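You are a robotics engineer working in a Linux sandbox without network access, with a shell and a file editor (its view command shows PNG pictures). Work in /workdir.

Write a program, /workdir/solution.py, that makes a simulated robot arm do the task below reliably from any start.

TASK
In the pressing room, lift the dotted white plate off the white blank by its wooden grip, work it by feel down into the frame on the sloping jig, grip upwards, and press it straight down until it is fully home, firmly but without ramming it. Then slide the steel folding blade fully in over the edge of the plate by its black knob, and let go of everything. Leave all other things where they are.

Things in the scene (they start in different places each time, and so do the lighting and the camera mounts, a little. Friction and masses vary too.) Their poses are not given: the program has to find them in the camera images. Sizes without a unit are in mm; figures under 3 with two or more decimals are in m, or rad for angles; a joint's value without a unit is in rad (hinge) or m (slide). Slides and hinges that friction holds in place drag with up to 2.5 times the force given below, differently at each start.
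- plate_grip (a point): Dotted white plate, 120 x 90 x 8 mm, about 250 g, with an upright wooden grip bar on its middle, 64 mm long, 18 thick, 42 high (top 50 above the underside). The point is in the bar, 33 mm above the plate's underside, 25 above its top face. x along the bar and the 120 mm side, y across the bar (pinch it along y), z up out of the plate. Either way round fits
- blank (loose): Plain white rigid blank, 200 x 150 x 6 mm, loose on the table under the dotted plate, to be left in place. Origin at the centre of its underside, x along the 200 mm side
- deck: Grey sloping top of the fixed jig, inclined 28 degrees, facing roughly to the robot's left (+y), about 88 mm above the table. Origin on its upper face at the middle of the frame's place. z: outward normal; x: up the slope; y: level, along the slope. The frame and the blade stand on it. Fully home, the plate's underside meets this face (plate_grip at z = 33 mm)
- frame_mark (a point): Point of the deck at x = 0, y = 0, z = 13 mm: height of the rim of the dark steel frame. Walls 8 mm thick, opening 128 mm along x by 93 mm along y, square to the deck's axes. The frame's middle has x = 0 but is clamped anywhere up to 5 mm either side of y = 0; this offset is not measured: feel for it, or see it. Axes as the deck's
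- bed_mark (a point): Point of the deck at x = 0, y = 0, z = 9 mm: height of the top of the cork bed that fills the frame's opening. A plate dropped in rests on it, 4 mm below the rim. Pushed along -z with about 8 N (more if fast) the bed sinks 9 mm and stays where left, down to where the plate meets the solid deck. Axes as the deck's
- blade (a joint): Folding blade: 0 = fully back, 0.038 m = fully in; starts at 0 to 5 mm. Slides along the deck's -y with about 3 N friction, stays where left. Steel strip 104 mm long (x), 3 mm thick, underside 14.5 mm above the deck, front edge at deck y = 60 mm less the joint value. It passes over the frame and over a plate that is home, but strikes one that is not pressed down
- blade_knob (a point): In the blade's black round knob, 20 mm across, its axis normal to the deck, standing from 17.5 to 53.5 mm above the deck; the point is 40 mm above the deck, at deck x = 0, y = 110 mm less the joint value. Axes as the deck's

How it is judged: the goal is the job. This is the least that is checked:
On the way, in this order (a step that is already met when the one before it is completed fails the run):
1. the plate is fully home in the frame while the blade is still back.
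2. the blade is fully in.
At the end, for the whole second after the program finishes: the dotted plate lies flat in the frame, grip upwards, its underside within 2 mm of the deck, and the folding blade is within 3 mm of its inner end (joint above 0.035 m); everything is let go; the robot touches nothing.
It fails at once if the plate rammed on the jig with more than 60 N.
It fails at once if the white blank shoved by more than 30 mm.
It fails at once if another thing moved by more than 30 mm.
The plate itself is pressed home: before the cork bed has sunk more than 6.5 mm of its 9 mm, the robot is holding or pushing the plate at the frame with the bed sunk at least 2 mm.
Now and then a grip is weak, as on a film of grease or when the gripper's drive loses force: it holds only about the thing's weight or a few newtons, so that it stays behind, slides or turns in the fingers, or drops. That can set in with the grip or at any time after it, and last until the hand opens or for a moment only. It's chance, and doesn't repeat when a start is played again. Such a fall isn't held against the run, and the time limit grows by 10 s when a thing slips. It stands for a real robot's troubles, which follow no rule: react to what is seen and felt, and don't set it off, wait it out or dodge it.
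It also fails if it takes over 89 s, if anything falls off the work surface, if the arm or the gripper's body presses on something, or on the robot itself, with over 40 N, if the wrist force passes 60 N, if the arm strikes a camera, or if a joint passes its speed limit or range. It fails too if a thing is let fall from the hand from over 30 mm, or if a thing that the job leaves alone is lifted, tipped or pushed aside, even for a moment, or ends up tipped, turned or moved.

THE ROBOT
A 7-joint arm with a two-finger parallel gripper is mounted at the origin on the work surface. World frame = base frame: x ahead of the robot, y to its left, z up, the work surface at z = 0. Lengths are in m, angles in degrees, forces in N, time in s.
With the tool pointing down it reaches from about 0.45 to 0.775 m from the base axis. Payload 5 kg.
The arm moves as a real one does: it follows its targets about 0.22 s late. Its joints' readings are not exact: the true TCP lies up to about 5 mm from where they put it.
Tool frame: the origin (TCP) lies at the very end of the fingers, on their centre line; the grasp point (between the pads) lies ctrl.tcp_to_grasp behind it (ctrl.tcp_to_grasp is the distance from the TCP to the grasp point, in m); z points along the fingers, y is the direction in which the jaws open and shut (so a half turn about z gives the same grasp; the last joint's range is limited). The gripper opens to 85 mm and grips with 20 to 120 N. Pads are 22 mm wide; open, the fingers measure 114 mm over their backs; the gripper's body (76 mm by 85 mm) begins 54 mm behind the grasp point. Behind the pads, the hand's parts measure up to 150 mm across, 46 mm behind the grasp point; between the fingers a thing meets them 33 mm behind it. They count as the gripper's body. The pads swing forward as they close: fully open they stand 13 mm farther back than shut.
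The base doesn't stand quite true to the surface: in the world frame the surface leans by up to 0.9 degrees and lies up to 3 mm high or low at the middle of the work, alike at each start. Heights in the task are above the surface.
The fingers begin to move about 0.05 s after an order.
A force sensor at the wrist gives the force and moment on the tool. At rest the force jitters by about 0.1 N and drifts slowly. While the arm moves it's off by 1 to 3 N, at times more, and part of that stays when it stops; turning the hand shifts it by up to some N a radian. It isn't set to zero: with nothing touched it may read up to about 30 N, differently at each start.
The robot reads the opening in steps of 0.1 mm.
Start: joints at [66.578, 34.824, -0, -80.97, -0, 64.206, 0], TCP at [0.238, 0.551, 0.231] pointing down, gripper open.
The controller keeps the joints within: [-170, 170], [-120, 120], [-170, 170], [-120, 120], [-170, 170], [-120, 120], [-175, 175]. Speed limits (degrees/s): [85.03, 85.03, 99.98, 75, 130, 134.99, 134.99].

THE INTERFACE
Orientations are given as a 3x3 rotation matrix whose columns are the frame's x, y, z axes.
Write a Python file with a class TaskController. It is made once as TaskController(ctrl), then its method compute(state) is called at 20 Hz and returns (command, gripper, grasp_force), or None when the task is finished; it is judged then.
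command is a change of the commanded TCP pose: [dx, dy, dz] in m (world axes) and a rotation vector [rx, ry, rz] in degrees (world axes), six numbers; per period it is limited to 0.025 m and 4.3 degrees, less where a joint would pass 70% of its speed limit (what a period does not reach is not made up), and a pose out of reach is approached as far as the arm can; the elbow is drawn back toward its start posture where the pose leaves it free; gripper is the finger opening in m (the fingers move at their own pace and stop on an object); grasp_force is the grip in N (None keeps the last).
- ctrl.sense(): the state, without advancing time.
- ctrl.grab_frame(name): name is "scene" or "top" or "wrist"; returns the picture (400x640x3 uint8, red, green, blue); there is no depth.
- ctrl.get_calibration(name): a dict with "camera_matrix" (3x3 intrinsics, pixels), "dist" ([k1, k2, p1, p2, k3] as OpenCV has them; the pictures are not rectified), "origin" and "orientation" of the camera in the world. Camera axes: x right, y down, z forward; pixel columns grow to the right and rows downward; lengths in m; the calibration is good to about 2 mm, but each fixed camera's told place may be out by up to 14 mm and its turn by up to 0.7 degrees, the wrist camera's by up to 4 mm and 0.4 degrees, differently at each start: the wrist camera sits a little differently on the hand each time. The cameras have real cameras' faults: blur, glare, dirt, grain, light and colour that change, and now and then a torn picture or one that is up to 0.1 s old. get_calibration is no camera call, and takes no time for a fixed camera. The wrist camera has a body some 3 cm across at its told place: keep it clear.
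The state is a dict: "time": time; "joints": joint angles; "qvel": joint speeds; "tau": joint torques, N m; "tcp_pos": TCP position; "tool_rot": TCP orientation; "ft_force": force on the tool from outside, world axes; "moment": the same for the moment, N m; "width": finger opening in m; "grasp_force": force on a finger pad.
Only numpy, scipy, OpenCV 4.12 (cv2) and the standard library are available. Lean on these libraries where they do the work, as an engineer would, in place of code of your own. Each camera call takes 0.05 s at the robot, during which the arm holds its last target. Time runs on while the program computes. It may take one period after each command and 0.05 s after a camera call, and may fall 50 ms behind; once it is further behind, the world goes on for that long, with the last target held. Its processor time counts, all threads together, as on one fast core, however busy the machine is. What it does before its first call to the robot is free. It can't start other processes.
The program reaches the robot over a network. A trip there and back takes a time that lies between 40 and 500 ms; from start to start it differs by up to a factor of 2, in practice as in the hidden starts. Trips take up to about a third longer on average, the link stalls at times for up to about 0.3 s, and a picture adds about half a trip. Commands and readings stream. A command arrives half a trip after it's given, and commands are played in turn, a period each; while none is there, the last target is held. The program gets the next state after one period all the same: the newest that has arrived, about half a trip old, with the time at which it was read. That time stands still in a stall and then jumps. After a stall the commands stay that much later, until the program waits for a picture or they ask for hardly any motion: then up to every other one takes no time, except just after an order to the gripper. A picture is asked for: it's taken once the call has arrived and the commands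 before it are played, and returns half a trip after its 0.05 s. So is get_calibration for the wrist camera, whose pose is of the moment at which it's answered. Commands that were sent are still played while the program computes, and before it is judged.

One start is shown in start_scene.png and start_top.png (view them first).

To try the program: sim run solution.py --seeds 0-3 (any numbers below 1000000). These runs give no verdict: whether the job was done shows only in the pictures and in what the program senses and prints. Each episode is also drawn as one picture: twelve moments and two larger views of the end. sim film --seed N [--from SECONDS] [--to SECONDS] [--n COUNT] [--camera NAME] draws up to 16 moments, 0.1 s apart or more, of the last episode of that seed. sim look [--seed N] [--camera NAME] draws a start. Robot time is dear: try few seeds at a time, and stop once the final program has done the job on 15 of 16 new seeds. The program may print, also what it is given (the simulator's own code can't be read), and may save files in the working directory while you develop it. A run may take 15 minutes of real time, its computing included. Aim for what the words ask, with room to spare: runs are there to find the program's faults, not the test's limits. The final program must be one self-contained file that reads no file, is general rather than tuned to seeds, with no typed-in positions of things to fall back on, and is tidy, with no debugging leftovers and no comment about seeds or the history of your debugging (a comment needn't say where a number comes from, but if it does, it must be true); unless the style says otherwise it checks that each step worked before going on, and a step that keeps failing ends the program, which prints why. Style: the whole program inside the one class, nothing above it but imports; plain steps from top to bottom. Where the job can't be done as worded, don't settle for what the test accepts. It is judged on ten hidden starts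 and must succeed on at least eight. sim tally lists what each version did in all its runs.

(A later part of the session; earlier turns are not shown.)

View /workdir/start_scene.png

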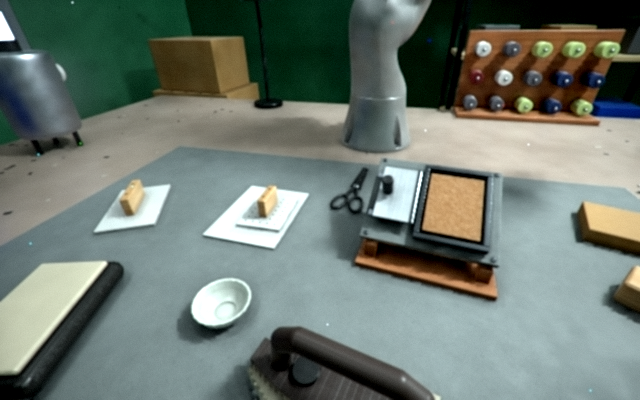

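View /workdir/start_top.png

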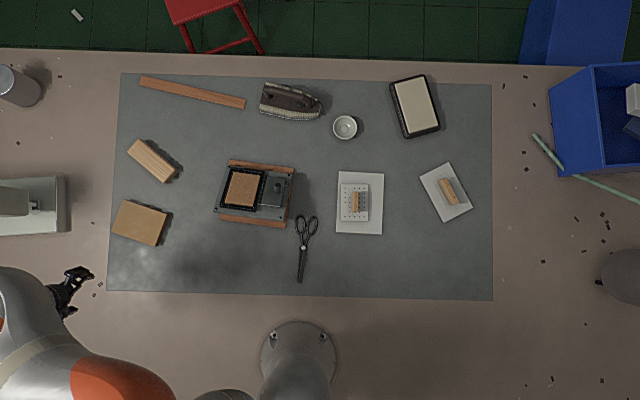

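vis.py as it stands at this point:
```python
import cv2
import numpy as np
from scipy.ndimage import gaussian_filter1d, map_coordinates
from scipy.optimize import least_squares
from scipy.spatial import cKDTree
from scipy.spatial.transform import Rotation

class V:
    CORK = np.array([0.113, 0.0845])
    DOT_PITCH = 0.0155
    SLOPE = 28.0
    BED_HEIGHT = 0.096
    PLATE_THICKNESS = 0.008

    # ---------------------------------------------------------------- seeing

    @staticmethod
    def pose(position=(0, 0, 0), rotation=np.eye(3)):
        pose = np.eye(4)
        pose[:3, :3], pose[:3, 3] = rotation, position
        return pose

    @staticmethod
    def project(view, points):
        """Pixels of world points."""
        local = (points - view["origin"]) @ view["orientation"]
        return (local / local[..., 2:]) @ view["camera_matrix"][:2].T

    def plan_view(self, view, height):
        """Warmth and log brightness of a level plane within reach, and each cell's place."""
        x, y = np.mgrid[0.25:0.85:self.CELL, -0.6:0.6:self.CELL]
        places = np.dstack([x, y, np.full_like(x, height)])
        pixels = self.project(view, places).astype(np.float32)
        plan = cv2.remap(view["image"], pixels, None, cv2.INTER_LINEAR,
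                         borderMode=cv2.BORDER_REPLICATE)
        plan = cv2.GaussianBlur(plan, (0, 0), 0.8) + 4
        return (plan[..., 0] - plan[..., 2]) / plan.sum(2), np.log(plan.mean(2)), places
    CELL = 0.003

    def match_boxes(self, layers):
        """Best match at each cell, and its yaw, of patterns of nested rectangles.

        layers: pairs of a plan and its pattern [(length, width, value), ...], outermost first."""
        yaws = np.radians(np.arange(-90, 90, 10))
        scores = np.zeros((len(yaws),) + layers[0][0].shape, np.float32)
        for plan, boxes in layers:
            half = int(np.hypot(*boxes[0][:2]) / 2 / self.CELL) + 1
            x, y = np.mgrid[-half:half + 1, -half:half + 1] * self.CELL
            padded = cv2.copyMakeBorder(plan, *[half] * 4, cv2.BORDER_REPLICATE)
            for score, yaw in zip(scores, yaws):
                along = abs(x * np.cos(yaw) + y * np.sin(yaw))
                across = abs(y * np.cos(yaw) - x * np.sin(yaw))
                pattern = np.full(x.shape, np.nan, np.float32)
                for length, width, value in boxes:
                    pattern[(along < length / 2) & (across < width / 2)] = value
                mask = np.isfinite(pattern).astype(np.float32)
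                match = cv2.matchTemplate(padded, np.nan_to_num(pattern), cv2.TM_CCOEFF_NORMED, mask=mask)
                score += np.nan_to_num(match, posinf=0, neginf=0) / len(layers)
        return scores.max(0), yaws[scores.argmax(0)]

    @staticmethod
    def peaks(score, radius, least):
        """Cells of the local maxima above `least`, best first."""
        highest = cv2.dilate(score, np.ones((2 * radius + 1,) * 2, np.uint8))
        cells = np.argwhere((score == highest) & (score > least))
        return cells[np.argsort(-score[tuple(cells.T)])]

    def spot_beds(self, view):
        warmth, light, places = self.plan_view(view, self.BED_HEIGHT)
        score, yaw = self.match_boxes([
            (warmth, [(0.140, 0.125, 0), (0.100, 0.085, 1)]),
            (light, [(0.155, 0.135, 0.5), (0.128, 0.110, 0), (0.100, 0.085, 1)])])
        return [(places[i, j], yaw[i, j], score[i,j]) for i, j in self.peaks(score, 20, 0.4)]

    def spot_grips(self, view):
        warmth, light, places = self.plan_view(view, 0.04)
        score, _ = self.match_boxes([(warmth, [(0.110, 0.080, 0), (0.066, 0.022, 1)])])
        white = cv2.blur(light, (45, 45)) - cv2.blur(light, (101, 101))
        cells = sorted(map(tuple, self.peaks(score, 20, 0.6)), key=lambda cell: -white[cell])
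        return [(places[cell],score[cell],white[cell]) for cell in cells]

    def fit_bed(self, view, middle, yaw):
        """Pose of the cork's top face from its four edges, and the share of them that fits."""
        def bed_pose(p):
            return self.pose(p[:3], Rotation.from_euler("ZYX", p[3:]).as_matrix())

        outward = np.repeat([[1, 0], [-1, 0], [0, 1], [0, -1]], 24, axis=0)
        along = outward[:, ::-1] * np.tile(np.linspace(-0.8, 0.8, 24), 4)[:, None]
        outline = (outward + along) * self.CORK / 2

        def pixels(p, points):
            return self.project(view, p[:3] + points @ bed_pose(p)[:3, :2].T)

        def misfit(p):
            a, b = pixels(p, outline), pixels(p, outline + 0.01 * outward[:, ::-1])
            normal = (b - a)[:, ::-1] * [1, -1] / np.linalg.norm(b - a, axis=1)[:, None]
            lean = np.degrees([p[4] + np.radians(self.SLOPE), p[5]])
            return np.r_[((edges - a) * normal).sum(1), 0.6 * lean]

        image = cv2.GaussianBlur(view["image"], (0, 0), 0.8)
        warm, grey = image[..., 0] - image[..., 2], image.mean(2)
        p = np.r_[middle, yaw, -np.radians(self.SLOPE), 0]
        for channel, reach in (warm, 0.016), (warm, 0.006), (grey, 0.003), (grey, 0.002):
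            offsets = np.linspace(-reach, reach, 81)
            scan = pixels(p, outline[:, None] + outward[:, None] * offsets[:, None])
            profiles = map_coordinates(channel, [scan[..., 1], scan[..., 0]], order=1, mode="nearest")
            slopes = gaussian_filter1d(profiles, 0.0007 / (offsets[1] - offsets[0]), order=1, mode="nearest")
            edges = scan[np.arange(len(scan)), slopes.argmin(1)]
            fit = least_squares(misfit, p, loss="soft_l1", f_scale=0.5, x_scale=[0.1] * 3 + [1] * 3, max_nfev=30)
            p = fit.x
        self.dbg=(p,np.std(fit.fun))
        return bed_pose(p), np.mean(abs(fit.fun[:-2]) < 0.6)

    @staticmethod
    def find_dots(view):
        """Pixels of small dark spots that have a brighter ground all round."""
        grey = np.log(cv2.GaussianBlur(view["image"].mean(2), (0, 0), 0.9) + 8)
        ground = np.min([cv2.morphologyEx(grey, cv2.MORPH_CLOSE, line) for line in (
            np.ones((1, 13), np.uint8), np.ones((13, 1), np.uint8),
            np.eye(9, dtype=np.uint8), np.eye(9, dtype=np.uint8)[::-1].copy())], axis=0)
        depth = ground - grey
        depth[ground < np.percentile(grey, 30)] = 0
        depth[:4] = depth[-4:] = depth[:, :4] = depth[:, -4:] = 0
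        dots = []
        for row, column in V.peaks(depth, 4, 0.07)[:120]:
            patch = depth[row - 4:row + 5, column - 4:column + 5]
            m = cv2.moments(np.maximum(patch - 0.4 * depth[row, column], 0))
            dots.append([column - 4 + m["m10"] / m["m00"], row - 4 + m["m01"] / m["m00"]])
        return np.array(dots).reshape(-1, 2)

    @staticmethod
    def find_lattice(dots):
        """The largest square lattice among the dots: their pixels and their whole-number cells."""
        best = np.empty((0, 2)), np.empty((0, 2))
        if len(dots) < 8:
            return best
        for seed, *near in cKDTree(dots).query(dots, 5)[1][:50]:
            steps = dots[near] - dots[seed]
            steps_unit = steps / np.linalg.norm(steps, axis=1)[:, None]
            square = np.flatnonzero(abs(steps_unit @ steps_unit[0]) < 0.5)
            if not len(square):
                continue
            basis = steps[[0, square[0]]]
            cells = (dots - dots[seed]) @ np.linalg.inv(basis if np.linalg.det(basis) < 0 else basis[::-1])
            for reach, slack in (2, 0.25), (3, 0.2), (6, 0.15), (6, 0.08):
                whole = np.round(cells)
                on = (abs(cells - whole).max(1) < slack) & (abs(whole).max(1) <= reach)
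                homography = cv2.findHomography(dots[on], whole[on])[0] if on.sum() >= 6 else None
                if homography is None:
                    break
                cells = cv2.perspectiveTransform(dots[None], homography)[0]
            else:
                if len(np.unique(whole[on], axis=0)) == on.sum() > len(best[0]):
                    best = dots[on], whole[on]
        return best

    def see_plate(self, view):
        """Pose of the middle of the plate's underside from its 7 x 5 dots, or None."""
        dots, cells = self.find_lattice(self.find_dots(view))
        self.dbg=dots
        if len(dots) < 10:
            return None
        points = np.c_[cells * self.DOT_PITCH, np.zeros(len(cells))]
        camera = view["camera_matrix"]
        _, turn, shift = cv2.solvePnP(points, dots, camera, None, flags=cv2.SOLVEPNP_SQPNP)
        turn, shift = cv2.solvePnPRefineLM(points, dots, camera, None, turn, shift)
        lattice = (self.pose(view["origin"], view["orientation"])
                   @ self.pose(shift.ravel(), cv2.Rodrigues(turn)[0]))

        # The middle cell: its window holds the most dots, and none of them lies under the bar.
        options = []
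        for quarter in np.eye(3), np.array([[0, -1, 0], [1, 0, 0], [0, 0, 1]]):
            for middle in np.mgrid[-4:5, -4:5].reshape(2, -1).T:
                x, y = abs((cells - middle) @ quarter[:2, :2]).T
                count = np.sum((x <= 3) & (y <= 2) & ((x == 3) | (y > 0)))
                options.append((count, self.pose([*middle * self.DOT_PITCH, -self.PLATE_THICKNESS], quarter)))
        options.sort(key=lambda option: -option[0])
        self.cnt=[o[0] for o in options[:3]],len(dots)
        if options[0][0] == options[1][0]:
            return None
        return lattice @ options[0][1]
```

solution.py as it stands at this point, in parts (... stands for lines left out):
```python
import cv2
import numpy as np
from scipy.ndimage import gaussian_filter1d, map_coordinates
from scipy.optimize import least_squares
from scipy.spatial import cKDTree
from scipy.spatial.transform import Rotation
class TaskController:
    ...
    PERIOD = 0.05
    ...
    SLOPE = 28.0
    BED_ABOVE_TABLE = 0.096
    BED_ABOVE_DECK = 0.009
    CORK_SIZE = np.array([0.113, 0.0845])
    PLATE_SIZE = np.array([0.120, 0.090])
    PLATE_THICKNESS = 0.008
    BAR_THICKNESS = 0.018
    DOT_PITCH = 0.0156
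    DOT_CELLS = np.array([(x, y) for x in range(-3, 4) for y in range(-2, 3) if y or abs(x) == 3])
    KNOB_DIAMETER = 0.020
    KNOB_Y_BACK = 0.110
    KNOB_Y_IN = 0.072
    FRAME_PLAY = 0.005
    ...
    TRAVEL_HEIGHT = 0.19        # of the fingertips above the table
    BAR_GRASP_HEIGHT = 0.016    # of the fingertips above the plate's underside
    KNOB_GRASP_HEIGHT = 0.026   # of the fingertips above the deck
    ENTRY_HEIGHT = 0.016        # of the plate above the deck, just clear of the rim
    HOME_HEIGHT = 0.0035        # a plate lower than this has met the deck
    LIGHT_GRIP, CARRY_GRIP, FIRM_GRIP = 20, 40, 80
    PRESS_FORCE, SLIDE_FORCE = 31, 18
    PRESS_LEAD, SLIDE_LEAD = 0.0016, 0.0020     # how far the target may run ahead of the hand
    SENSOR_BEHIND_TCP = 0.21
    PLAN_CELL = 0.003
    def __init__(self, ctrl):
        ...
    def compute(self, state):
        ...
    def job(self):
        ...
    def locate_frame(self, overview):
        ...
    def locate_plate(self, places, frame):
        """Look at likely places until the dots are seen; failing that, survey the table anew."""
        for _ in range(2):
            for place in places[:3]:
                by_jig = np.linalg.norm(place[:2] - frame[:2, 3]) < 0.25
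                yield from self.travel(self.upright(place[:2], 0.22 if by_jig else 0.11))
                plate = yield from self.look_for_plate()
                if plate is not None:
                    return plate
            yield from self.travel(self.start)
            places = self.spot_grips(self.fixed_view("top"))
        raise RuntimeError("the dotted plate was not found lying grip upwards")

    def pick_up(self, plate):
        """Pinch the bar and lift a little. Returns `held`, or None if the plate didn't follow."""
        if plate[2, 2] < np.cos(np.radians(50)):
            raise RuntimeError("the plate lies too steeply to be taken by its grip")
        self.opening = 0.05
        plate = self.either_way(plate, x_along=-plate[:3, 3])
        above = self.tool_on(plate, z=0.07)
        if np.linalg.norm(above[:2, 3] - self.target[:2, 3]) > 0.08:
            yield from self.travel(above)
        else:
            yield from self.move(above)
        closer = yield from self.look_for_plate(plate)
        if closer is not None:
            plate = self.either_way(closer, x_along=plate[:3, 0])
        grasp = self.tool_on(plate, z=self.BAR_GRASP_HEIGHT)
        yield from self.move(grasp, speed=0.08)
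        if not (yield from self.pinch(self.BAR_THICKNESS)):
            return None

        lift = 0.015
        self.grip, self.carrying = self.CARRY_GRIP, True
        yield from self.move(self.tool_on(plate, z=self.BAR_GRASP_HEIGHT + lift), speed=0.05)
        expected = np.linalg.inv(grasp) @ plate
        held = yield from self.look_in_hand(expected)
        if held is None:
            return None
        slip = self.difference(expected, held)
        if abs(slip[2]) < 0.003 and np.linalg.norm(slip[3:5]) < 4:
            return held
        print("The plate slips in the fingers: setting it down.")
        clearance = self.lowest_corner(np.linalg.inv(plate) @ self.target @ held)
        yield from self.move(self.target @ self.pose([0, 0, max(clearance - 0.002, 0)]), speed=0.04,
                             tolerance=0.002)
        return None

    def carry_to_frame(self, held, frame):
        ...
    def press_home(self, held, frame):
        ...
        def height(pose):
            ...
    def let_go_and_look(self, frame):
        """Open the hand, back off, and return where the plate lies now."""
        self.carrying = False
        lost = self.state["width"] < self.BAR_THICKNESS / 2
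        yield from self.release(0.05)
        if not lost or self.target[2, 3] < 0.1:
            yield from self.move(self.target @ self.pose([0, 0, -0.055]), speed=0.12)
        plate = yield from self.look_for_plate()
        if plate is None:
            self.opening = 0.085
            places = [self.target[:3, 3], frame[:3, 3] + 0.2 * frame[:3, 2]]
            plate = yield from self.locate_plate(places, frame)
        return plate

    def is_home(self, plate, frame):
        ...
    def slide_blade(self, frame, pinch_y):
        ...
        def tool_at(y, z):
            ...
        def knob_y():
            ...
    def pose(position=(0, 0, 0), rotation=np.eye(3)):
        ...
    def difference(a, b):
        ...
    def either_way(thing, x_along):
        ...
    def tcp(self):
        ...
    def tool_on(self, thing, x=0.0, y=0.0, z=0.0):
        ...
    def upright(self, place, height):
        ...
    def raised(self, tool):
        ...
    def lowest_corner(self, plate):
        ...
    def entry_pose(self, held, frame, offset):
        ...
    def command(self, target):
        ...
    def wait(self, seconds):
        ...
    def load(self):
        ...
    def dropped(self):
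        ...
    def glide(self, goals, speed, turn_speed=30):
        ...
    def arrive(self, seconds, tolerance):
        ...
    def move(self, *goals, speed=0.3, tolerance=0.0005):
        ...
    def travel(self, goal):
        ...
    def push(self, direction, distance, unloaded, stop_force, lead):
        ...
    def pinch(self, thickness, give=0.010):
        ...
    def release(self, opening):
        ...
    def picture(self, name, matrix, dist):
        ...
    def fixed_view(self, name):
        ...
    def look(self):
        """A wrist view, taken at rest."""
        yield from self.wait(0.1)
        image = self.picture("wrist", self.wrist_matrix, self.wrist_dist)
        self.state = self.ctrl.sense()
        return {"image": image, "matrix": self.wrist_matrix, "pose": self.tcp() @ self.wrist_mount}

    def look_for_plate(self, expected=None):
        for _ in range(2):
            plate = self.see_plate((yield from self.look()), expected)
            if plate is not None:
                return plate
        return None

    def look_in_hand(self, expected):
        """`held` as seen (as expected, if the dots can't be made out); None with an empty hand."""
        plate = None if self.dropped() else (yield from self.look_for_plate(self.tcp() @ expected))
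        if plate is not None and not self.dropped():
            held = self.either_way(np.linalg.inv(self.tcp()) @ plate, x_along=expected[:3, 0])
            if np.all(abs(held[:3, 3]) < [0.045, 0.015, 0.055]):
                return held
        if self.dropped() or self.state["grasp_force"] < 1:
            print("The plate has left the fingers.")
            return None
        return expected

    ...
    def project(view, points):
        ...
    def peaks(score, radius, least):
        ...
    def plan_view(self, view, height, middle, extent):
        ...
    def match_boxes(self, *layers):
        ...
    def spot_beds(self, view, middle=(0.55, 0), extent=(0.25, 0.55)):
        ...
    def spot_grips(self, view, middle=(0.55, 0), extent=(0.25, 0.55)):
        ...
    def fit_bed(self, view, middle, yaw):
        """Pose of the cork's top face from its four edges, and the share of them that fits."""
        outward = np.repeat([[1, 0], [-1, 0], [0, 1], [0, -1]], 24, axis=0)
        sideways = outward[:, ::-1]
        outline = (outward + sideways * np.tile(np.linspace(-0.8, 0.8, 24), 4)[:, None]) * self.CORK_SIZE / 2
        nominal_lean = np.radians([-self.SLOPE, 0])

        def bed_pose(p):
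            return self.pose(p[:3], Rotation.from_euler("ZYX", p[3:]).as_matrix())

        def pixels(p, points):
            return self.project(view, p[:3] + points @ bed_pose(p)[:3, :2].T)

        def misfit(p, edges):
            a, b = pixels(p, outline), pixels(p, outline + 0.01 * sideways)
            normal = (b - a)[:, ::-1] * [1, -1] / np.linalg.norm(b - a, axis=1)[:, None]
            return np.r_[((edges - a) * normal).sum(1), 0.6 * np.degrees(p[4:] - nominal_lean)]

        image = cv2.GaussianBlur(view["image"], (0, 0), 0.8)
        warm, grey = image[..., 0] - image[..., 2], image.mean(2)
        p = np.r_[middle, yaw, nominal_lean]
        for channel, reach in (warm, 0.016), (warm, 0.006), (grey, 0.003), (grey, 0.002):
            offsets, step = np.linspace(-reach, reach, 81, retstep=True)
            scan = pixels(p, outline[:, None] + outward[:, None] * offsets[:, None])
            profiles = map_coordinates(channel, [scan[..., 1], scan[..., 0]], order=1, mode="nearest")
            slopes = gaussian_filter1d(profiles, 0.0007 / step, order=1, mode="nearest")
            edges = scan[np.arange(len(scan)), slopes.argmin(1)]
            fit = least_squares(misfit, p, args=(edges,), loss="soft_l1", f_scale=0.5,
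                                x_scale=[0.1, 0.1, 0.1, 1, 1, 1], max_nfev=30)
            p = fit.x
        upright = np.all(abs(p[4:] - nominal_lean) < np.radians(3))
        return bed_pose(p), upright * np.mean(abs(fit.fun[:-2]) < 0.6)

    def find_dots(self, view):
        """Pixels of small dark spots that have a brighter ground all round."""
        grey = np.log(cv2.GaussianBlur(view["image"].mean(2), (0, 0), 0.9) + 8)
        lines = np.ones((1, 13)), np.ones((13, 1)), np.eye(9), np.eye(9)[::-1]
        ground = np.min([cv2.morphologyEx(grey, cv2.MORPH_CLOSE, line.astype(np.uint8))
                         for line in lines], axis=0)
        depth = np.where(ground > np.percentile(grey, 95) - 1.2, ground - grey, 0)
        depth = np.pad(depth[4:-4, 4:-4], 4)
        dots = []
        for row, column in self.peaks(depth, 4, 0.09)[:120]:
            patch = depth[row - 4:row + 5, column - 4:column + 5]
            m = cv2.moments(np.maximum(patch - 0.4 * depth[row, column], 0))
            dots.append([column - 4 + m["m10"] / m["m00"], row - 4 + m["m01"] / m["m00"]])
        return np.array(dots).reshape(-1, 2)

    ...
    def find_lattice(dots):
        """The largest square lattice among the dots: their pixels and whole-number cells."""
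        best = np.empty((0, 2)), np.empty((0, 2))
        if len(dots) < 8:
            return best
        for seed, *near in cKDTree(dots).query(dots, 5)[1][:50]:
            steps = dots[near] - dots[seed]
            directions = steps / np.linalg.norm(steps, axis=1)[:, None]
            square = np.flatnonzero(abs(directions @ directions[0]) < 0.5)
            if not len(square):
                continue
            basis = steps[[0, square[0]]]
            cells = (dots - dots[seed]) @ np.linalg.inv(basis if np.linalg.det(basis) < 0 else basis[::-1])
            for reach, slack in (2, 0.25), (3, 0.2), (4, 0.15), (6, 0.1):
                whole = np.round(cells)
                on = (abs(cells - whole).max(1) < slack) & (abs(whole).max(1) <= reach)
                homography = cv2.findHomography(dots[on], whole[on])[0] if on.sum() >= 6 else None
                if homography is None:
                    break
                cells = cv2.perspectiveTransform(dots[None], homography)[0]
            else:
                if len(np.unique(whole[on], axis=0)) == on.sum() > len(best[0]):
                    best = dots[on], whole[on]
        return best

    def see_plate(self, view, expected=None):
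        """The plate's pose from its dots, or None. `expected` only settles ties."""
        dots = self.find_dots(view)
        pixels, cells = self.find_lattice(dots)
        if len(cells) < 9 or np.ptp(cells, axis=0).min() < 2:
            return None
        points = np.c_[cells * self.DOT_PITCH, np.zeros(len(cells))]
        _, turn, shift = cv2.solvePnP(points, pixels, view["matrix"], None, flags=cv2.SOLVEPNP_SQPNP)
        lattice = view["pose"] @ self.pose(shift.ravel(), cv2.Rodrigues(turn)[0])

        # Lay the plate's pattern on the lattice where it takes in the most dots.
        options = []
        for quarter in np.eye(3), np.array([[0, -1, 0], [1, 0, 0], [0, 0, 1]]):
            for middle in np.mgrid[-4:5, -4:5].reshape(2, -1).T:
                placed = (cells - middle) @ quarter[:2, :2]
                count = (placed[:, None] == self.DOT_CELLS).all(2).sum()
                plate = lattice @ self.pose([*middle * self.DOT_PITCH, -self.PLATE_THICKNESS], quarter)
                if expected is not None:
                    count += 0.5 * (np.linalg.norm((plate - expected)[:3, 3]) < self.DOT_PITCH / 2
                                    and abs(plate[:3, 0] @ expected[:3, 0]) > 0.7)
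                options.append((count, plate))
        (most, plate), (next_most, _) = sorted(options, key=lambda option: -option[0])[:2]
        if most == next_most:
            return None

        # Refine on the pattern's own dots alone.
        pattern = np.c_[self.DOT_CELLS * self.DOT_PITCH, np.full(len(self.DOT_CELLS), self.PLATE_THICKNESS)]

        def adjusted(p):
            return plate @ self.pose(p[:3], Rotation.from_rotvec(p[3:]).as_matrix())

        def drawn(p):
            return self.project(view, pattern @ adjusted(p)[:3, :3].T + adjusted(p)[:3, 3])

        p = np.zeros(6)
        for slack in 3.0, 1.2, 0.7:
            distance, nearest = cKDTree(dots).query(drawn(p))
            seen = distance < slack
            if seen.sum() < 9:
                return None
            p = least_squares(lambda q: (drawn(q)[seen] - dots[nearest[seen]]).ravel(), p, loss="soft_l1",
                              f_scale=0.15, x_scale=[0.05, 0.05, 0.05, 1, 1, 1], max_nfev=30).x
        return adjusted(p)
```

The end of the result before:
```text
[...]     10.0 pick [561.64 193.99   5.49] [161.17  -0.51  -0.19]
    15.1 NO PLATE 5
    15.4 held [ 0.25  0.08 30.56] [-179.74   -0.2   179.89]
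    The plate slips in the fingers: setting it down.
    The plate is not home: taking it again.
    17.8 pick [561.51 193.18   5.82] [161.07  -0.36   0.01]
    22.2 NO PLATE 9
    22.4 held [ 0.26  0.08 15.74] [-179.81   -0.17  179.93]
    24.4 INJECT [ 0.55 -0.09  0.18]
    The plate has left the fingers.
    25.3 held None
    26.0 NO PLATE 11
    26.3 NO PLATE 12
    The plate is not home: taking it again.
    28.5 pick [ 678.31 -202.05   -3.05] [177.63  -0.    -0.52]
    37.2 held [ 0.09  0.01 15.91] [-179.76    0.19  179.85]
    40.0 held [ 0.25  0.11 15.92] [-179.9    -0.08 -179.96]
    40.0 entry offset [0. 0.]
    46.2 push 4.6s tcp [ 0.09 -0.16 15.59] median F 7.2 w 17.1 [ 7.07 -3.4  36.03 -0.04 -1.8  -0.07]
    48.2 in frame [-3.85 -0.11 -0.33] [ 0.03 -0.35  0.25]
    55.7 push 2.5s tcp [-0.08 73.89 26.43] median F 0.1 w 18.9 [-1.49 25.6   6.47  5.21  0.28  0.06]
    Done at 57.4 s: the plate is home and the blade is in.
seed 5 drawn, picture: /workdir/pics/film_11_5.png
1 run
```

```bash
cd /workdir; cat > show.py <<'E'
import sys,pickle,cv2,numpy as np
from solution import TaskController as T
t=T.__new__(T);ims=[]
for a in sys.argv[1:]:
    f,i=a.split(':');v=pickle.load(open(f'd/v{f}.pkl','rb'))[0][int(i)];im=v['image'][...,::-1].astype('f4');im=np.clip(im*230/np.percentile(im,99),0,255).astype('u1').copy()
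    w=dict(v,image=v['image'].astype('f4'));d=t.find_dots(w);l,_=t.find_lattice(d)
    for p in d:cv2.circle(im,tuple(p.round().astype(int)),6,(0,0,255))
    for p in l:cv2.circle(im,tuple(p.round().astype(int)),6,(0,255,0))
    cv2.putText(im,a,(5,20),0,.6,(0,255,255));ims.append(im)
if len(ims)%2:ims.append(ims[0]*0)
cv2.imwrite('m.png',np.vstack([np.hstack(ims[i:i+2]) for i in range(0,len(ims),2)]))
E
python3 show.py 323812:1 323812:2 323812:3 770418:5 770418:9 770418:11 770418:13 274140:6
```

View /workdir/m.png

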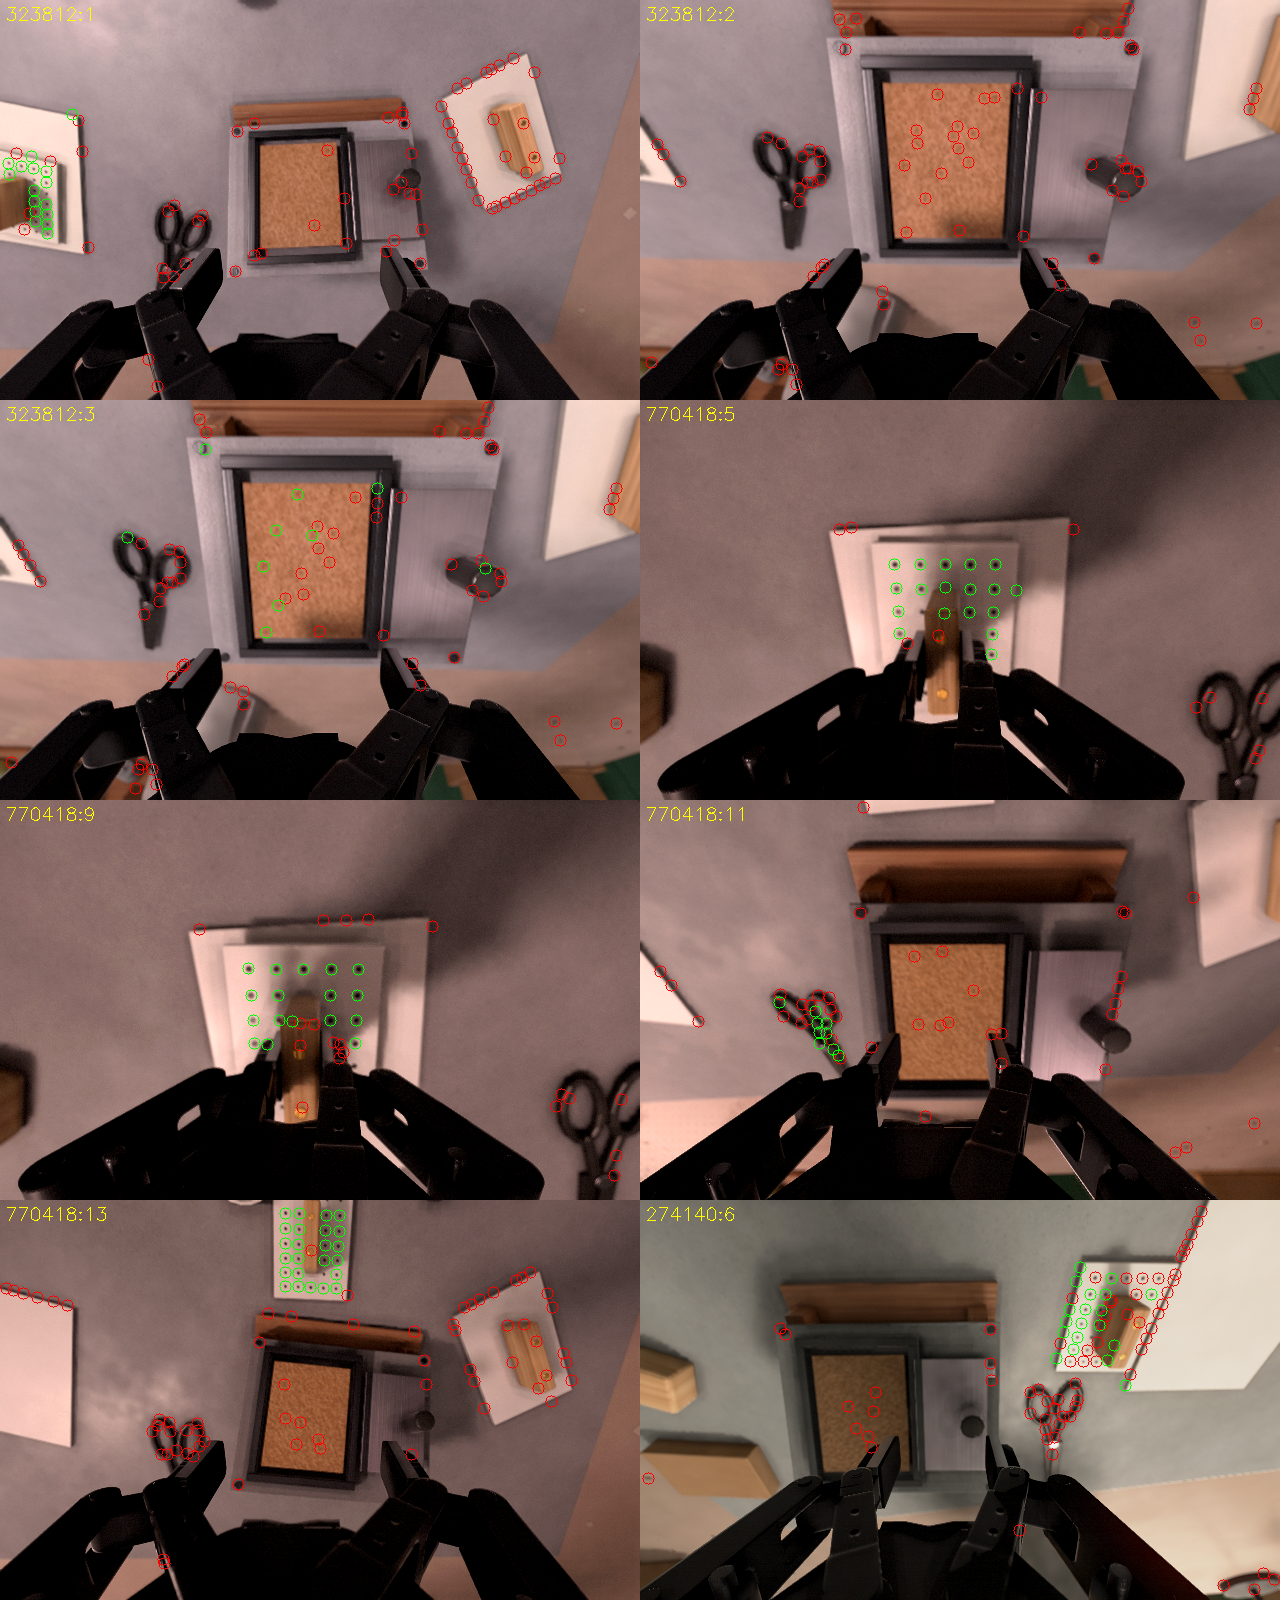

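```bash
cd /workdir; cat > t5.py <<'E'
import glob,pickle,numpy as np,inspect,textwrap,solution
from solution import *
np.set_printoptions(precision=2,suppress=True,linewidth=200)
t=TaskController.__new__(TaskController)
src=textwrap.dedent(inspect.getsource(TaskController.fit_bed))
fs={}
for n,e in dict(grey='image.mean(2)',warm='image[...,0]-image[...,2]',mix='image[...,0]-0.6*image[...,2]').items():
    g=dict(vars(solution));exec(src.replace('image.mean(2)',e).replace('upright * np.mean(abs(fit.fun[:-2]) < 0.6)','(np.mean(abs(fit.fun[:-2]) < 0.6),np.std(fit.fun))'),g);fs[n]=g['fit_bed']
for f in glob.glob('d/v*'):
    V=[dict(v,image=v['image'].astype('f4')) for v in pickle.load(open(f,'rb'))[0]]
    p=t.spot_beds(V[0])[0][0];m,y=t.spot_beds(V[1],p[:2],(.12,.12))[0];B,_=t.fit_bed(V[1],m,y+np.pi)
    for n,fn in fs.items():
        T,q=fn(t,V[2],B[:3,3],y+np.pi);print(f,n,(np.linalg.inv(B)@T)[:3,3]*1e3,Rotation.from_matrix(T[:3,:3]).as_euler('ZYX',degrees=True),np.array(q))
E
python3 t5.py
```

```text
d/v770418.pkl grey [ 0.5   0.5  -0.71] [173.93 -27.84  -0.75] [1.   0.12]
d/v770418.pkl warm [ 0.44  0.55 -0.05] [173.95 -27.95  -0.67] [1.  0.1]
d/v770418.pkl mix [ 0.46  0.53 -0.28] [173.93 -27.91  -0.71] [1.  0.1]
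d/v14300336.pkl grey [ 0.87 -1.28  2.7 ] [168.37 -28.02  -0.4 ] [1.   0.09]
d/v14300336.pkl warm [ 0.79 -1.23  3.27] [168.37 -28.07  -0.42] [1.   0.08]
d/v14300336.pkl mix [ 0.82 -1.25  3.08] [168.37 -28.04  -0.4 ] [1.   0.08]
d/v274140.pkl grey [ 1.56 -0.42  0.9 ] [168.4  -27.65  -0.93] [0.96 0.27]
d/v274140.pkl warm [ 1.21 -0.44  1.86] [168.41 -27.75  -0.77] [1.   0.13]
d/v274140.pkl mix [ 1.26 -0.43  1.5 ] [168.43 -27.84  -0.8 ] [1.   0.13]
d/v905382.pkl grey [-1.46 -0.28  1.9 ] [176.74 -28.32  -0.49] [0.99 0.18]
d/v905382.pkl warm [-1.75 -0.18  2.27] [176.83 -28.7   -0.9 ] [0.98 0.27]
d/v905382.pkl mix [-1.63 -0.23  2.13] [176.8  -28.52  -0.68] [0.99 0.19]
d/v323812.pkl grey [0.35 1.69 2.01] [-177.25  -28.86   -7.69] [0.75 0.8 ]
d/v323812.pkl warm [-0.13  0.57  1.5 ] [-177.44  -26.8    -0.78] [0.98 0.2 ]
d/v323812.pkl mix [-0.15  0.55  1.33] [-177.45  -27.01   -0.73] [1.   0.17]
```

```bash
cd /workdir; cp solution.py old.py; python3 - <<'E'
s=open('solution.py').read()
def rep(a,b,n=1):
    global s
    assert s.count(a)>=1,a
    s=s.replace(a,b)
rep("warm, grey = image[..., 0] - image[..., 2], image.mean(2)","warm, crisp = image[..., 0] - image[..., 2], image[..., 0] - 0.65 * image[..., 2]")
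rep("(grey, 0.003), (grey, 0.002)","(crisp, 0.003), (crisp, 0.002)")
rep("0.6 * np.degrees(p[4:] - nominal_lean)","np.degrees(p[4:] - nominal_lean)")
rep("upright = np.all(abs(p[4:]","plausible = np.all(abs(p[4:]");rep("upright * np.mean","plausible * np.mean")
rep('''"""Pixels of small dark spots that have a brighter ground all round."""''','''"""Pixels of small, round, dark spots that have a brighter ground on all sides."""''')
rep('''        depth = np.where(ground > np.percentile(grey, 95) - 1.2, ground - grey, 0)
''','''        smooth = cv2.GaussianBlur(grey, (0, 0), 1.2)
        xx, xy, yy = (cv2.Sobel(smooth, -1, *order) for order in ((2, 0), (1, 1), (0, 2)))
        roundish = np.hypot(xx - yy, 2 * xy) < 0.5 * (xx + yy)
        depth = np.where(ground > np.percentile(grey, 95) - 1.4, ground - grey, 0)
''')
rep('''        for row, column in self.peaks(depth, 4, 0.09)[:120]:
''','''        for row, column in self.peaks(depth * roundish, 4, 0.09)[:120]:
''')
rep('''                homography = cv2.findHomography(dots[on], whole[on])[0] if on.sum() >= 6 else None
                if homography is None:
''','''                if on.sum() < 6:
                    break
                homography, _ = cv2.findHomography(dots[on], whole[on], cv2.RANSAC, 0.06, maxIters=50)
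                if homography is None:
''')
rep("(4, 0.15), (6, 0.1)","(6, 0.12), (6, 0.06)")
rep('''    def see_plate(self, view, expected=None):
        """The plate's pose from its dots, or None. `expected` only settles ties."""''','''    def see_plate(self, view):
        """The plate's pose from its dots, or None."""''')
i=s.index("        # Lay the plate's pattern");j=s.index("        p = np.zeros(6)\n        for slack")
s=s[:i]+'''        pattern = np.c_[self.DOT_CELLS * self.DOT_PITCH, np.full(len(self.DOT_CELLS), self.PLATE_THICKNESS)]

        def drawn(plate):
            return self.project(view, pattern @ plate[:3, :3].T + plate[:3, 3])

        # Lay the pattern on the lattice where it takes in the most dots and misses the fewest
        # in the picture's upper part, which the fingers never hide.
        options = []
        for quarter in np.eye(3), np.array([[0, -1, 0], [1, 0, 0], [0, 0, 1]]):
            for middle in np.mgrid[-4:5, -4:5].reshape(2, -1).T:
                plate = lattice @ self.pose([*middle * self.DOT_PITCH, -self.PLATE_THICKNESS], quarter)
                found = (((cells - middle) @ quarter[:2, :2])[:, None] == self.DOT_CELLS).all(2).any(0)
                in_view = np.all((drawn(plate) > 4) & (drawn(plate) < [635, 230]), axis=1)
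                options.append((found.sum() - 0.4 * np.sum(in_view & ~found), plate))
        (best, rough), (second, _) = sorted(options, key=lambda option: -option[0])[:2]
        if best < max(second + 0.7, 6):
            return None

        # Refine on the pattern's own dots alone.
        def adjusted(p):
            return rough @ self.pose(p[:3], Rotation.from_rotvec(p[3:]).as_matrix())

'''+s[j:]
rep("query(drawn(p))","query(drawn(adjusted(p)))")
rep('''            p = least_squares(lambda q: (drawn(q)[seen] - dots[nearest[seen]]).ravel(), p, loss="soft_l1",
                              f_scale=0.15,''','''            p = least_squares(lambda q: (drawn(adjusted(q)) - dots[nearest])[seen].ravel(), p,
                              loss="soft_l1", f_scale=0.15,''')
rep("def look_for_plate(self, expected=None):\n        for _ in range(2):","def look_for_plate(self):\n        for _ in range(2):")
rep("self.see_plate((yield from self.look()), expected)","self.see_plate((yield from self.look()))")
rep("self.look_for_plate(plate)","self.look_for_plate()");rep("self.look_for_plate(self.tcp() @ expected)","self.look_for_plate()")
open('solution.py','w').write(s)
E
cat > t6.py <<'E'
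import glob,pickle,numpy as np,solution,old,time,sys
from scipy.spatial.transform import Rotation
np.set_printoptions(precision=1,suppress=True,linewidth=200)
t=solution.TaskController.__new__(solution.TaskController);o=old.TaskController.__new__(old.TaskController)
def F(T):
    if T is None:return 'None'
    e=Rotation.from_matrix((T if T[0,0]>0 else T@np.diag([-1,-1,1,1]))[:3,:3]).as_euler('ZYX',degrees=True);return f'{T[:3,3]*1e3} {e}'
for f in sorted(glob.glob('d/v*')):
    for i,v in enumerate(pickle.load(open(f,'rb'))[0][:-1]):
        if not i: continue
        v=dict(v,image=v['image'].astype('f4'));t0=time.process_time();T=t.see_plate(v);dt=time.process_time()-t0;d=t.find_dots(v)
        print(f[3:-4],i,'%.2f'%dt,len(d),len(t.find_lattice(d)[0]),F(T),'|',F(o.see_plate(v)))
E
python3 t6.py
```

```text
14300336 1 0.05 55 19 [ 523.4 -194.3    6.3] [-18.5   0.2  -0.1] | [ 523.4 -194.3    6.3] [-18.5   0.2  -0.1]
14300336 2 0.02 39 0 None | None
14300336 3 0.05 39 28 [ 523.5 -189.6    5.4] [-18.6   0.2   0.1] | [ 523.5 -189.6    5.4] [-18.6   0.2   0.1]
14300336 4 0.05 33 27 [ 523.9 -188.4    5.5] [-18.6   0.3   0.2] | [ 523.9 -188.4    5.5] [-18.6   0.3   0.2]
14300336 5 0.04 21 18 [ 524.2 -188.1    5.8] [-18.8   0.3   0.3] | [ 524.2 -188.1    5.8] [-18.8   0.3   0.3]
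14300336 6 0.05 36 29 [ 523.9 -188.2    5.6] [-18.7   0.2   0.2] | [ 523.9 -188.2    5.6] [-18.7   0.2   0.2]
14300336 7 0.05 34 27 [ 524.1 -188.2    5.7] [-18.7   0.2   0.1] | [ 524.1 -188.2    5.7] [-18.7   0.2   0.1]
14300336 8 0.04 22 16 [ 524.3 -188.    20.7] [-18.9   0.3  -0. ] | [ 524.3 -188.    20.7] [-18.9   0.3  -0. ]
14300336 9 0.04 37 16 [520.2 177.6 133.3] [-11.9  27.9   0.3] | [520.2 177.6 133.3] [-11.9  27.9   0.3]
274140 1 0.04 67 16 [ 525.1 -188.1    1.5] [-14.1   0.3   0.2] | [ 529.  -173.     1.5] [-14.2   0.3   0.3]
274140 2 0.03 45 6 None | None
274140 3 0.06 40 26 [ 523.3 -183.6    2.5] [-14.2   0.5   0.8] | [ 523.3 -183.6    2.5] [-14.2   0.5   0.8]
274140 4 0.05 36 27 [ 523.7 -183.7    2.9] [-14.2   0.5   0.6] | [ 523.7 -183.7    2.9] [-14.2   0.5   0.6]
274140 5 0.04 21 17 [ 524.3 -183.1   18. ] [-13.9   0.4   0.4] | [ 524.3 -183.1   18. ] [-13.9   0.4   0.4]
274140 6 0.05 53 17 [534.  -76.   -3.6] [-13.    0.4   0.5] | None
274140 7 0.06 53 17 [533.9 -75.9  -3.7] [-13.    0.4   0.6] | [533.9 -75.9  -3.7] [-13.    0.4   0.6]
274140 8 0.05 32 26 [535.  -74.9  -2.6] [-13.    0.4   0.7] | [535.  -74.9  -2.6] [-13.    0.4   0.7]
274140 9 0.04 19 17 [535.5 -74.3  12.6] [-12.7   0.4   0.5] | [535.5 -74.3  12.6] [-12.7   0.4   0.5]
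274140 10 0.05 44 19 [555.7 180.1 130.5] [-11.4  27.6   1.1] | [555.7 180.1 130.5] [-11.4  27.7   1.1]
274140 11 0.05 51 26 [536.9 182.1  86.1] [-11.5  28.5   0.6] | [536.9 182.1  86.1] [-11.5  28.5   0.6]
323812 1 0.05 49 15 [465.9 188.    9.9] [-14.8   0.6   0.8] | [465.9 188.    9.9] [-14.8   0.6   0.8]
323812 2 0.03 57 0 None | None
323812 3 0.03 62 6 None | None
323812 4 0.03 61 0 None | None
323812 5 0.05 71 10 None | [850.   20.6 -32.2] [54.5 21.1  4. ]
770418 1 0.05 55 16 [561.3 198.8   5.7] [-18.8   0.   -0.2] | None
770418 2 0.03 55 6 None | None
770418 3 0.06 48 28 [561.6 194.    5.5] [-18.8   0.5   0.2] | [561.6 194.    5.5] [-18.8   0.5   0.2]
770418 4 0.05 31 26 [561.6 193.4   5.7] [-18.8   0.5   0.1] | [561.6 193.4   5.7] [-18.8   0.5   0.1]
770418 5 0.04 23 16 [561.8 193.2   6.1] [-19.    0.3   0.2] | None
770418 6 0.04 21 15 [561.8 193.2   6.1] [-19.    0.3   0.2] | [561.8 193.2   6.1] [-19.    0.3   0.2]
770418 7 0.05 35 29 [561.5 193.2   5.8] [-18.9   0.4  -0. ] | [561.5 193.2   5.8] [-18.9   0.4  -0. ]
770418 8 0.05 32 26 [561.7 193.1   5.8] [-19.    0.4   0. ] | [561.7 193.1   5.8] [-19.    0.4   0. ]
770418 9 0.04 27 16 None | None
770418 10 0.04 31 15 [561.9 192.9  21. ] [-19.2   0.3   0.1] | [561.9 192.9  21. ] [-19.2   0.3   0.1]
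770418 11 0.02 31 6 None | None
770418 12 0.02 30 7 None | None
770418 13 0.05 54 24 [ 678.3 -202.    -3.1] [-2.4  0.   0.5] | [ 678.3 -202.    -3.1] [-2.4  0.   0.5]
770418 14 0.05 41 26 [ 677.5 -203.1   -1.4] [-2.5 -0.   0.5] | [ 677.5 -203.1   -1.4] [-2.5 -0.   0.5]
770418 15 0.04 23 16 [ 677.5 -203.2   13.5] [-2.7  0.2  0.6] | [ 677.5 -203.2   13.5] [-2.7  0.2  0.7]
770418 16 0.06 47 18 [ 513.9 -201.3  128.7] [-6.2 27.8  0.7] | [ 513.9 -201.3  128.7] [-6.2 27.8  0.7]
770418 17 0.06 57 29 [ 494.7 -198.4   84.2] [-6.  28.2  0.5] | [ 494.7 -198.4   84.2] [-6.  28.2  0.5]
905382 1 0.04 66 16 [ 512.8 -212.     7.5] [-28.2   0.4   0.2] | [ 512.8 -212.     7.5] [-28.2   0.4   0.2]
905382 2 0.03 87 8 None | None
905382 3 0.05 39 23 [ 511.5 -207.6    8.7] [-28.3   0.5   0.8] | [ 511.5 -207.6    8.7] [-28.3   0.5   0.8]
905382 4 0.05 38 27 [ 511.7 -207.4    8.7] [-28.3   0.6   0.8] | [ 511.7 -207.4    8.7] [-28.3   0.6   0.8]
905382 5 0.04 33 17 [ 511.7 -207.8   18.8] [-28.3   1.    1.2] | [ 511.7 -207.8   18.8] [-28.3   1.    1.1]
905382 6 0.05 44 30 [ 511.5 -207.5    8.8] [-28.3   0.4   0.8] | [ 511.5 -207.5    8.8] [-28.3   0.4   0.8]
905382 7 0.05 38 27 [ 511.6 -207.6    8.8] [-28.2   0.5   0.6] | [ 511.6 -207.6    8.8] [-28.2   0.5   0.6]
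905382 8 0.04 30 17 [ 511.6 -208.1   23.8] [-28.2   0.7   0.9] | [ 511.6 -208.1   23.8] [-28.2   0.7   0.9]
905382 9 0.04 57 16 [539.6 184.1 135.6] [-3.3 28.3  0.8] | None
905382 10 0.05 64 18 [528.5 188.  102.7] [-3.2 28.4  0.7] | [528.5 188.  102.7] [-3.2 28.4  0.8]
905382 11 0.05 52 17 [532.1 187.6 109.6] [-3.3 28.4  0.5] | [532.1 187.6 109.6] [-3.3 28.4  0.5]
905382 12 0.06 60 18 [528.7 186.5 100.6] [-3.3 26.9  0.8] | [528.7 186.5 100.6] [-3.3 26.9  0.8]
905382 13 0.05 57 19 [531.3 186.2 107.8] [-3.2 28.   0.5] | None
905382 14 0.05 63 29 [520.3 187.   91.8] [-3.3 28.4  0.8] | [520.3 187.   91.8] [-3.3 28.4  0.8]
```

```bash
cd /workdir; python3 - <<'E'
s=open('solution.py').read()
def rep(a,b,n=1):
    global s
    assert s.count(a)>=1,a
    s=s.replace(a,b)
rep('''The largest square lattice among the dots: their pixels and whole-number cells."""
        best = np.empty((0, 2)), np.empty((0, 2))
''','''The square lattice that joins the most neighbours: its dots and their cells."""
        best, most_pairs = (np.empty((0, 2)), np.empty((0, 2))), 0
''')
rep('''                if len(np.unique(whole[on], axis=0)) == on.sum() > len(best[0]):
                    best = dots[on], whole[on]
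''','''                pairs = len(cKDTree(np.unique(whole[on], axis=0)).query_pairs(1.1))
                if pairs > most_pairs:
                    best, most_pairs = (dots[on], whole[on]), pairs
''')
open('solution.py','w').write(s)
E
python3 t6.py | grep -n "None |"; cat solution.py dbg.py > dev.py; sim run dev.py --seeds 3; sim run dev.py --seeds 11-14
```

```text
2:14300336 2 0.02 39 0 None | None
11:274140 2 0.03 45 7 None | None
22:323812 2 0.03 57 6 None | None
23:323812 3 0.03 62 7 None | None
24:323812 4 0.03 61 7 None | None
25:323812 5 0.05 71 9 None | [850.   20.6 -32.2] [54.5 21.1  4. ]
27:770418 2 0.03 55 7 None | None
36:770418 11 0.02 31 7 None | None
37:770418 12 0.02 30 7 None | None
44:905382 2 0.03 87 6 None | None
seed 3: ran (37.75 s, 1.07 s of it while the program computed)
  peaks (forces smoothed over 0.04 s; joint_speed as a share of its limit): {'wrist_N': 34.15, 'joint_speed': 0.58}
  printed:
    d/v323812.pkl lat 0.04
    4.6 bed [ 495.96 -201.73   98.26] [-177.13  -29.16   -0.63] 1.0
    6.8 bed [ 496.66 -202.25   98.47] [-177.45  -27.07   -0.74] 1.0
    9.9 pick [468.85 181.41   8.85] [165.06  -0.32  -0.74]
    14.8 held [ 0.32 -0.72 15.63] [-179.94    0.11 -179.98]
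    17.9 held [ 0.38 -0.77 15.69] [-179.95   -0.05  179.97]
    17.9 entry offset [0. 0.]
    24.3 push 4.8s tcp [-0.2   0.86 15.41] median F 7.2 w 16.9 [-0.1  -1.03 35.34 -0.34 -0.6   0.04]
    26.1 in frame [-3.7  -0.39 -0.35] [ 0.09 -1.18 -0.04]
    34.6 push 3.5s tcp [-0.14 68.13 26.19] median F 0.1 w 18.7 [-4.85 26.26 -0.61  5.27  0.9  -0.01]
    Done at 36.2 s: the plate is home and the blade is in.
seed 3 drawn, picture: /workdir/pics/film_12_3.png
1 run
seed 11: ran (36.8 s, 1.12 s of it while the program computed)
  peaks (forces smoothed over 0.04 s; joint_speed as a share of its limit): {'wrist_N': 37.81, 'joint_speed': 0.46}
  printed:
    d/v192901.pkl lat 0.07
    4.3 bed [495.86 187.71  96.57] [166.46 -28.22   0.04] 1.0
    6.7 bed [496.24 189.59  99.56] [166.69 -28.04  -0.04] 1.0
    9.8 pick [ 496.92 -190.79    4.24] [174.71  -0.22  -0.23]
    14.6 held [ 0.23  0.15 15.82] [-180.     -0.01 -179.85]
    17.7 held [ 0.29  0.22 15.81] [ 180.     -0.13 -179.74]
    17.7 entry offset [0. 0.]
    24.3 push 4.9s tcp [ 0.03 -0.26 15.63] median F 7.2 w 17.0 [ 6.07  1.98 37.93  0.52 -1.76  0.01]
    26.3 in frame [-3.94  0.58 -0.19] [ 0.08 -0.39  0.09]
    33.5 push 2.0s tcp [-0.17 74.02 26.45] median F 0.0 w 18.8 [ 2.54 26.7  14.92  5.2  -0.41 -0.1 ]
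    Done at 35.2 s: the plate is home and the blade is in.
seed 12: ran (39.43 s, 1.01 s of it while the program computed)
  peaks (forces smoothed over 0.04 s; joint_speed as a share of its limit): {'wrist_N': 33.84, 'joint_speed': 0.6}
  printed:
    d/v552440.pkl lat 0.04
    4.6 bed [ 509.01 -208.29   98.9 ] [171.03 -28.91  -0.09] 1.0
    6.9 bed [ 510.38 -209.1    98.88] [170.93 -27.63  -0.77] 1.0
    10.0 pick [518.32 177.92   9.85] [148.62  -0.48  -0.24]
    15.8 held [ 0.27 -1.17 15.76] [-179.91   -0.05 -179.97]
    18.8 held [ 0.33 -1.28 15.74] [-179.88   -0.13  179.89]
    18.8 entry offset [0. 0.]
    25.1 push 4.7s tcp [-0.04  1.29 15.38] median F 7.1 w 16.9 [ 1.12 -0.08 35.22 -0.19 -1.2   0.02]
    27.0 in frame [-3.66 -0.24 -0.6 ] [ 0.07 -0.69  0.03]
    36.1 push 4.0s tcp [-0.1  68.5  26.19] median F 0.1 w 18.7 [-3.13 25.41  1.65  5.08  0.61  0.06]
    Done at 37.9 s: the plate is home and the blade is in.
seed 13: ran (40.96 s, 1.1 s of it while the program computed)
  peaks (forces smoothed over 0.04 s; joint_speed as a share of its limit): {'wrist_N': 37.49, 'joint_speed': 0.44}
  printed:
    d/v989275.pkl lat 0.06
    4.7 bed [ 484.8  -187.47  110.23] [-11.56 -26.64   1.22] 0.58
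    4.7 bed [ 495.02 -188.06   98.43] [173.32 -28.42   0.04] 1.0
    7.2 bed [ 495.97 -187.96   99.24] [173.36 -27.78  -0.21] 1.0
    10.4 pick [556.91 179.39   9.  ] [143.64  -0.26  -0.24]
    16.3 held [ 0.06  1.19 15.84] [-179.89   -0.29 -179.9 ]
    19.5 held [ 0.19  1.11 15.71] [-179.92   -0.48 -179.95]
    19.5 entry offset [0. 0.]
    26.8 push 5.7s tcp [-0.02 -1.01 14.6 ] median F 7.0 w 16.9 [ 8.95  0.19 37.13 -0.68 -1.83  0.04]
    28.9 in frame [-3.73  0.08 -1.09] [ 0.02 -0.23 -0.24]
    37.5 push 3.5s tcp [-0.13 68.08 26.34] median F -0.1 w 18.7 [-2.45 25.27  4.58  4.94  0.48  0.02]
    Done at 39.3 s: the plate is home and the blade is in.
seed 14: ran (37.4 s, 1.04 s of it while the program computed)
  peaks (forces smoothed over 0.04 s; joint_speed as a share of its limit): {'wrist_N': 34.85, 'joint_speed': 0.51}
  printed:
    d/v679198.pkl lat 0.03
    4.5 bed [ 522.11 -198.08   96.71] [-169.33  -28.55   -0.25] 1.0
    6.8 bed [ 522.6  -198.87   98.48] [-169.49  -27.39   -1.03] 1.0
    10.0 pick [531.28 193.51   7.98] [-165.81    0.01    0.21]
    14.8 held [ 0.21 -0.05 15.68] [-179.96   -0.04  179.91]
    17.9 held [ 0.29 -0.11 15.72] [-179.92   -0.24  179.8 ]
    17.9 entry offset [0. 0.]
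    23.9 push 4.5s tcp [-0.03  0.05 15.47] median F 7.2 w 17.0 [ 3.31 -3.25 35.78 -0.31 -1.58 -0.06]
    25.8 in frame [-3.69 -0.32 -0.47] [-0.   -0.54  0.27]
    34.3 push 3.5s tcp [-0.14 67.75 25.98] median F 0.0 w 18.8 [-6.33 26.14 -5.25  5.3   1.23 -0.02]
    Done at 35.9 s: the plate is home and the blade is in.
seed 11 drawn, picture: /workdir/pics/film_16_11.png
seed 12 drawn, picture: /workdir/pics/film_16_12.png
seed 13 drawn, picture: /workdir/pics/film_16_13.png
seed 14 drawn, picture: /workdir/pics/film_16_14.png
4 run
```

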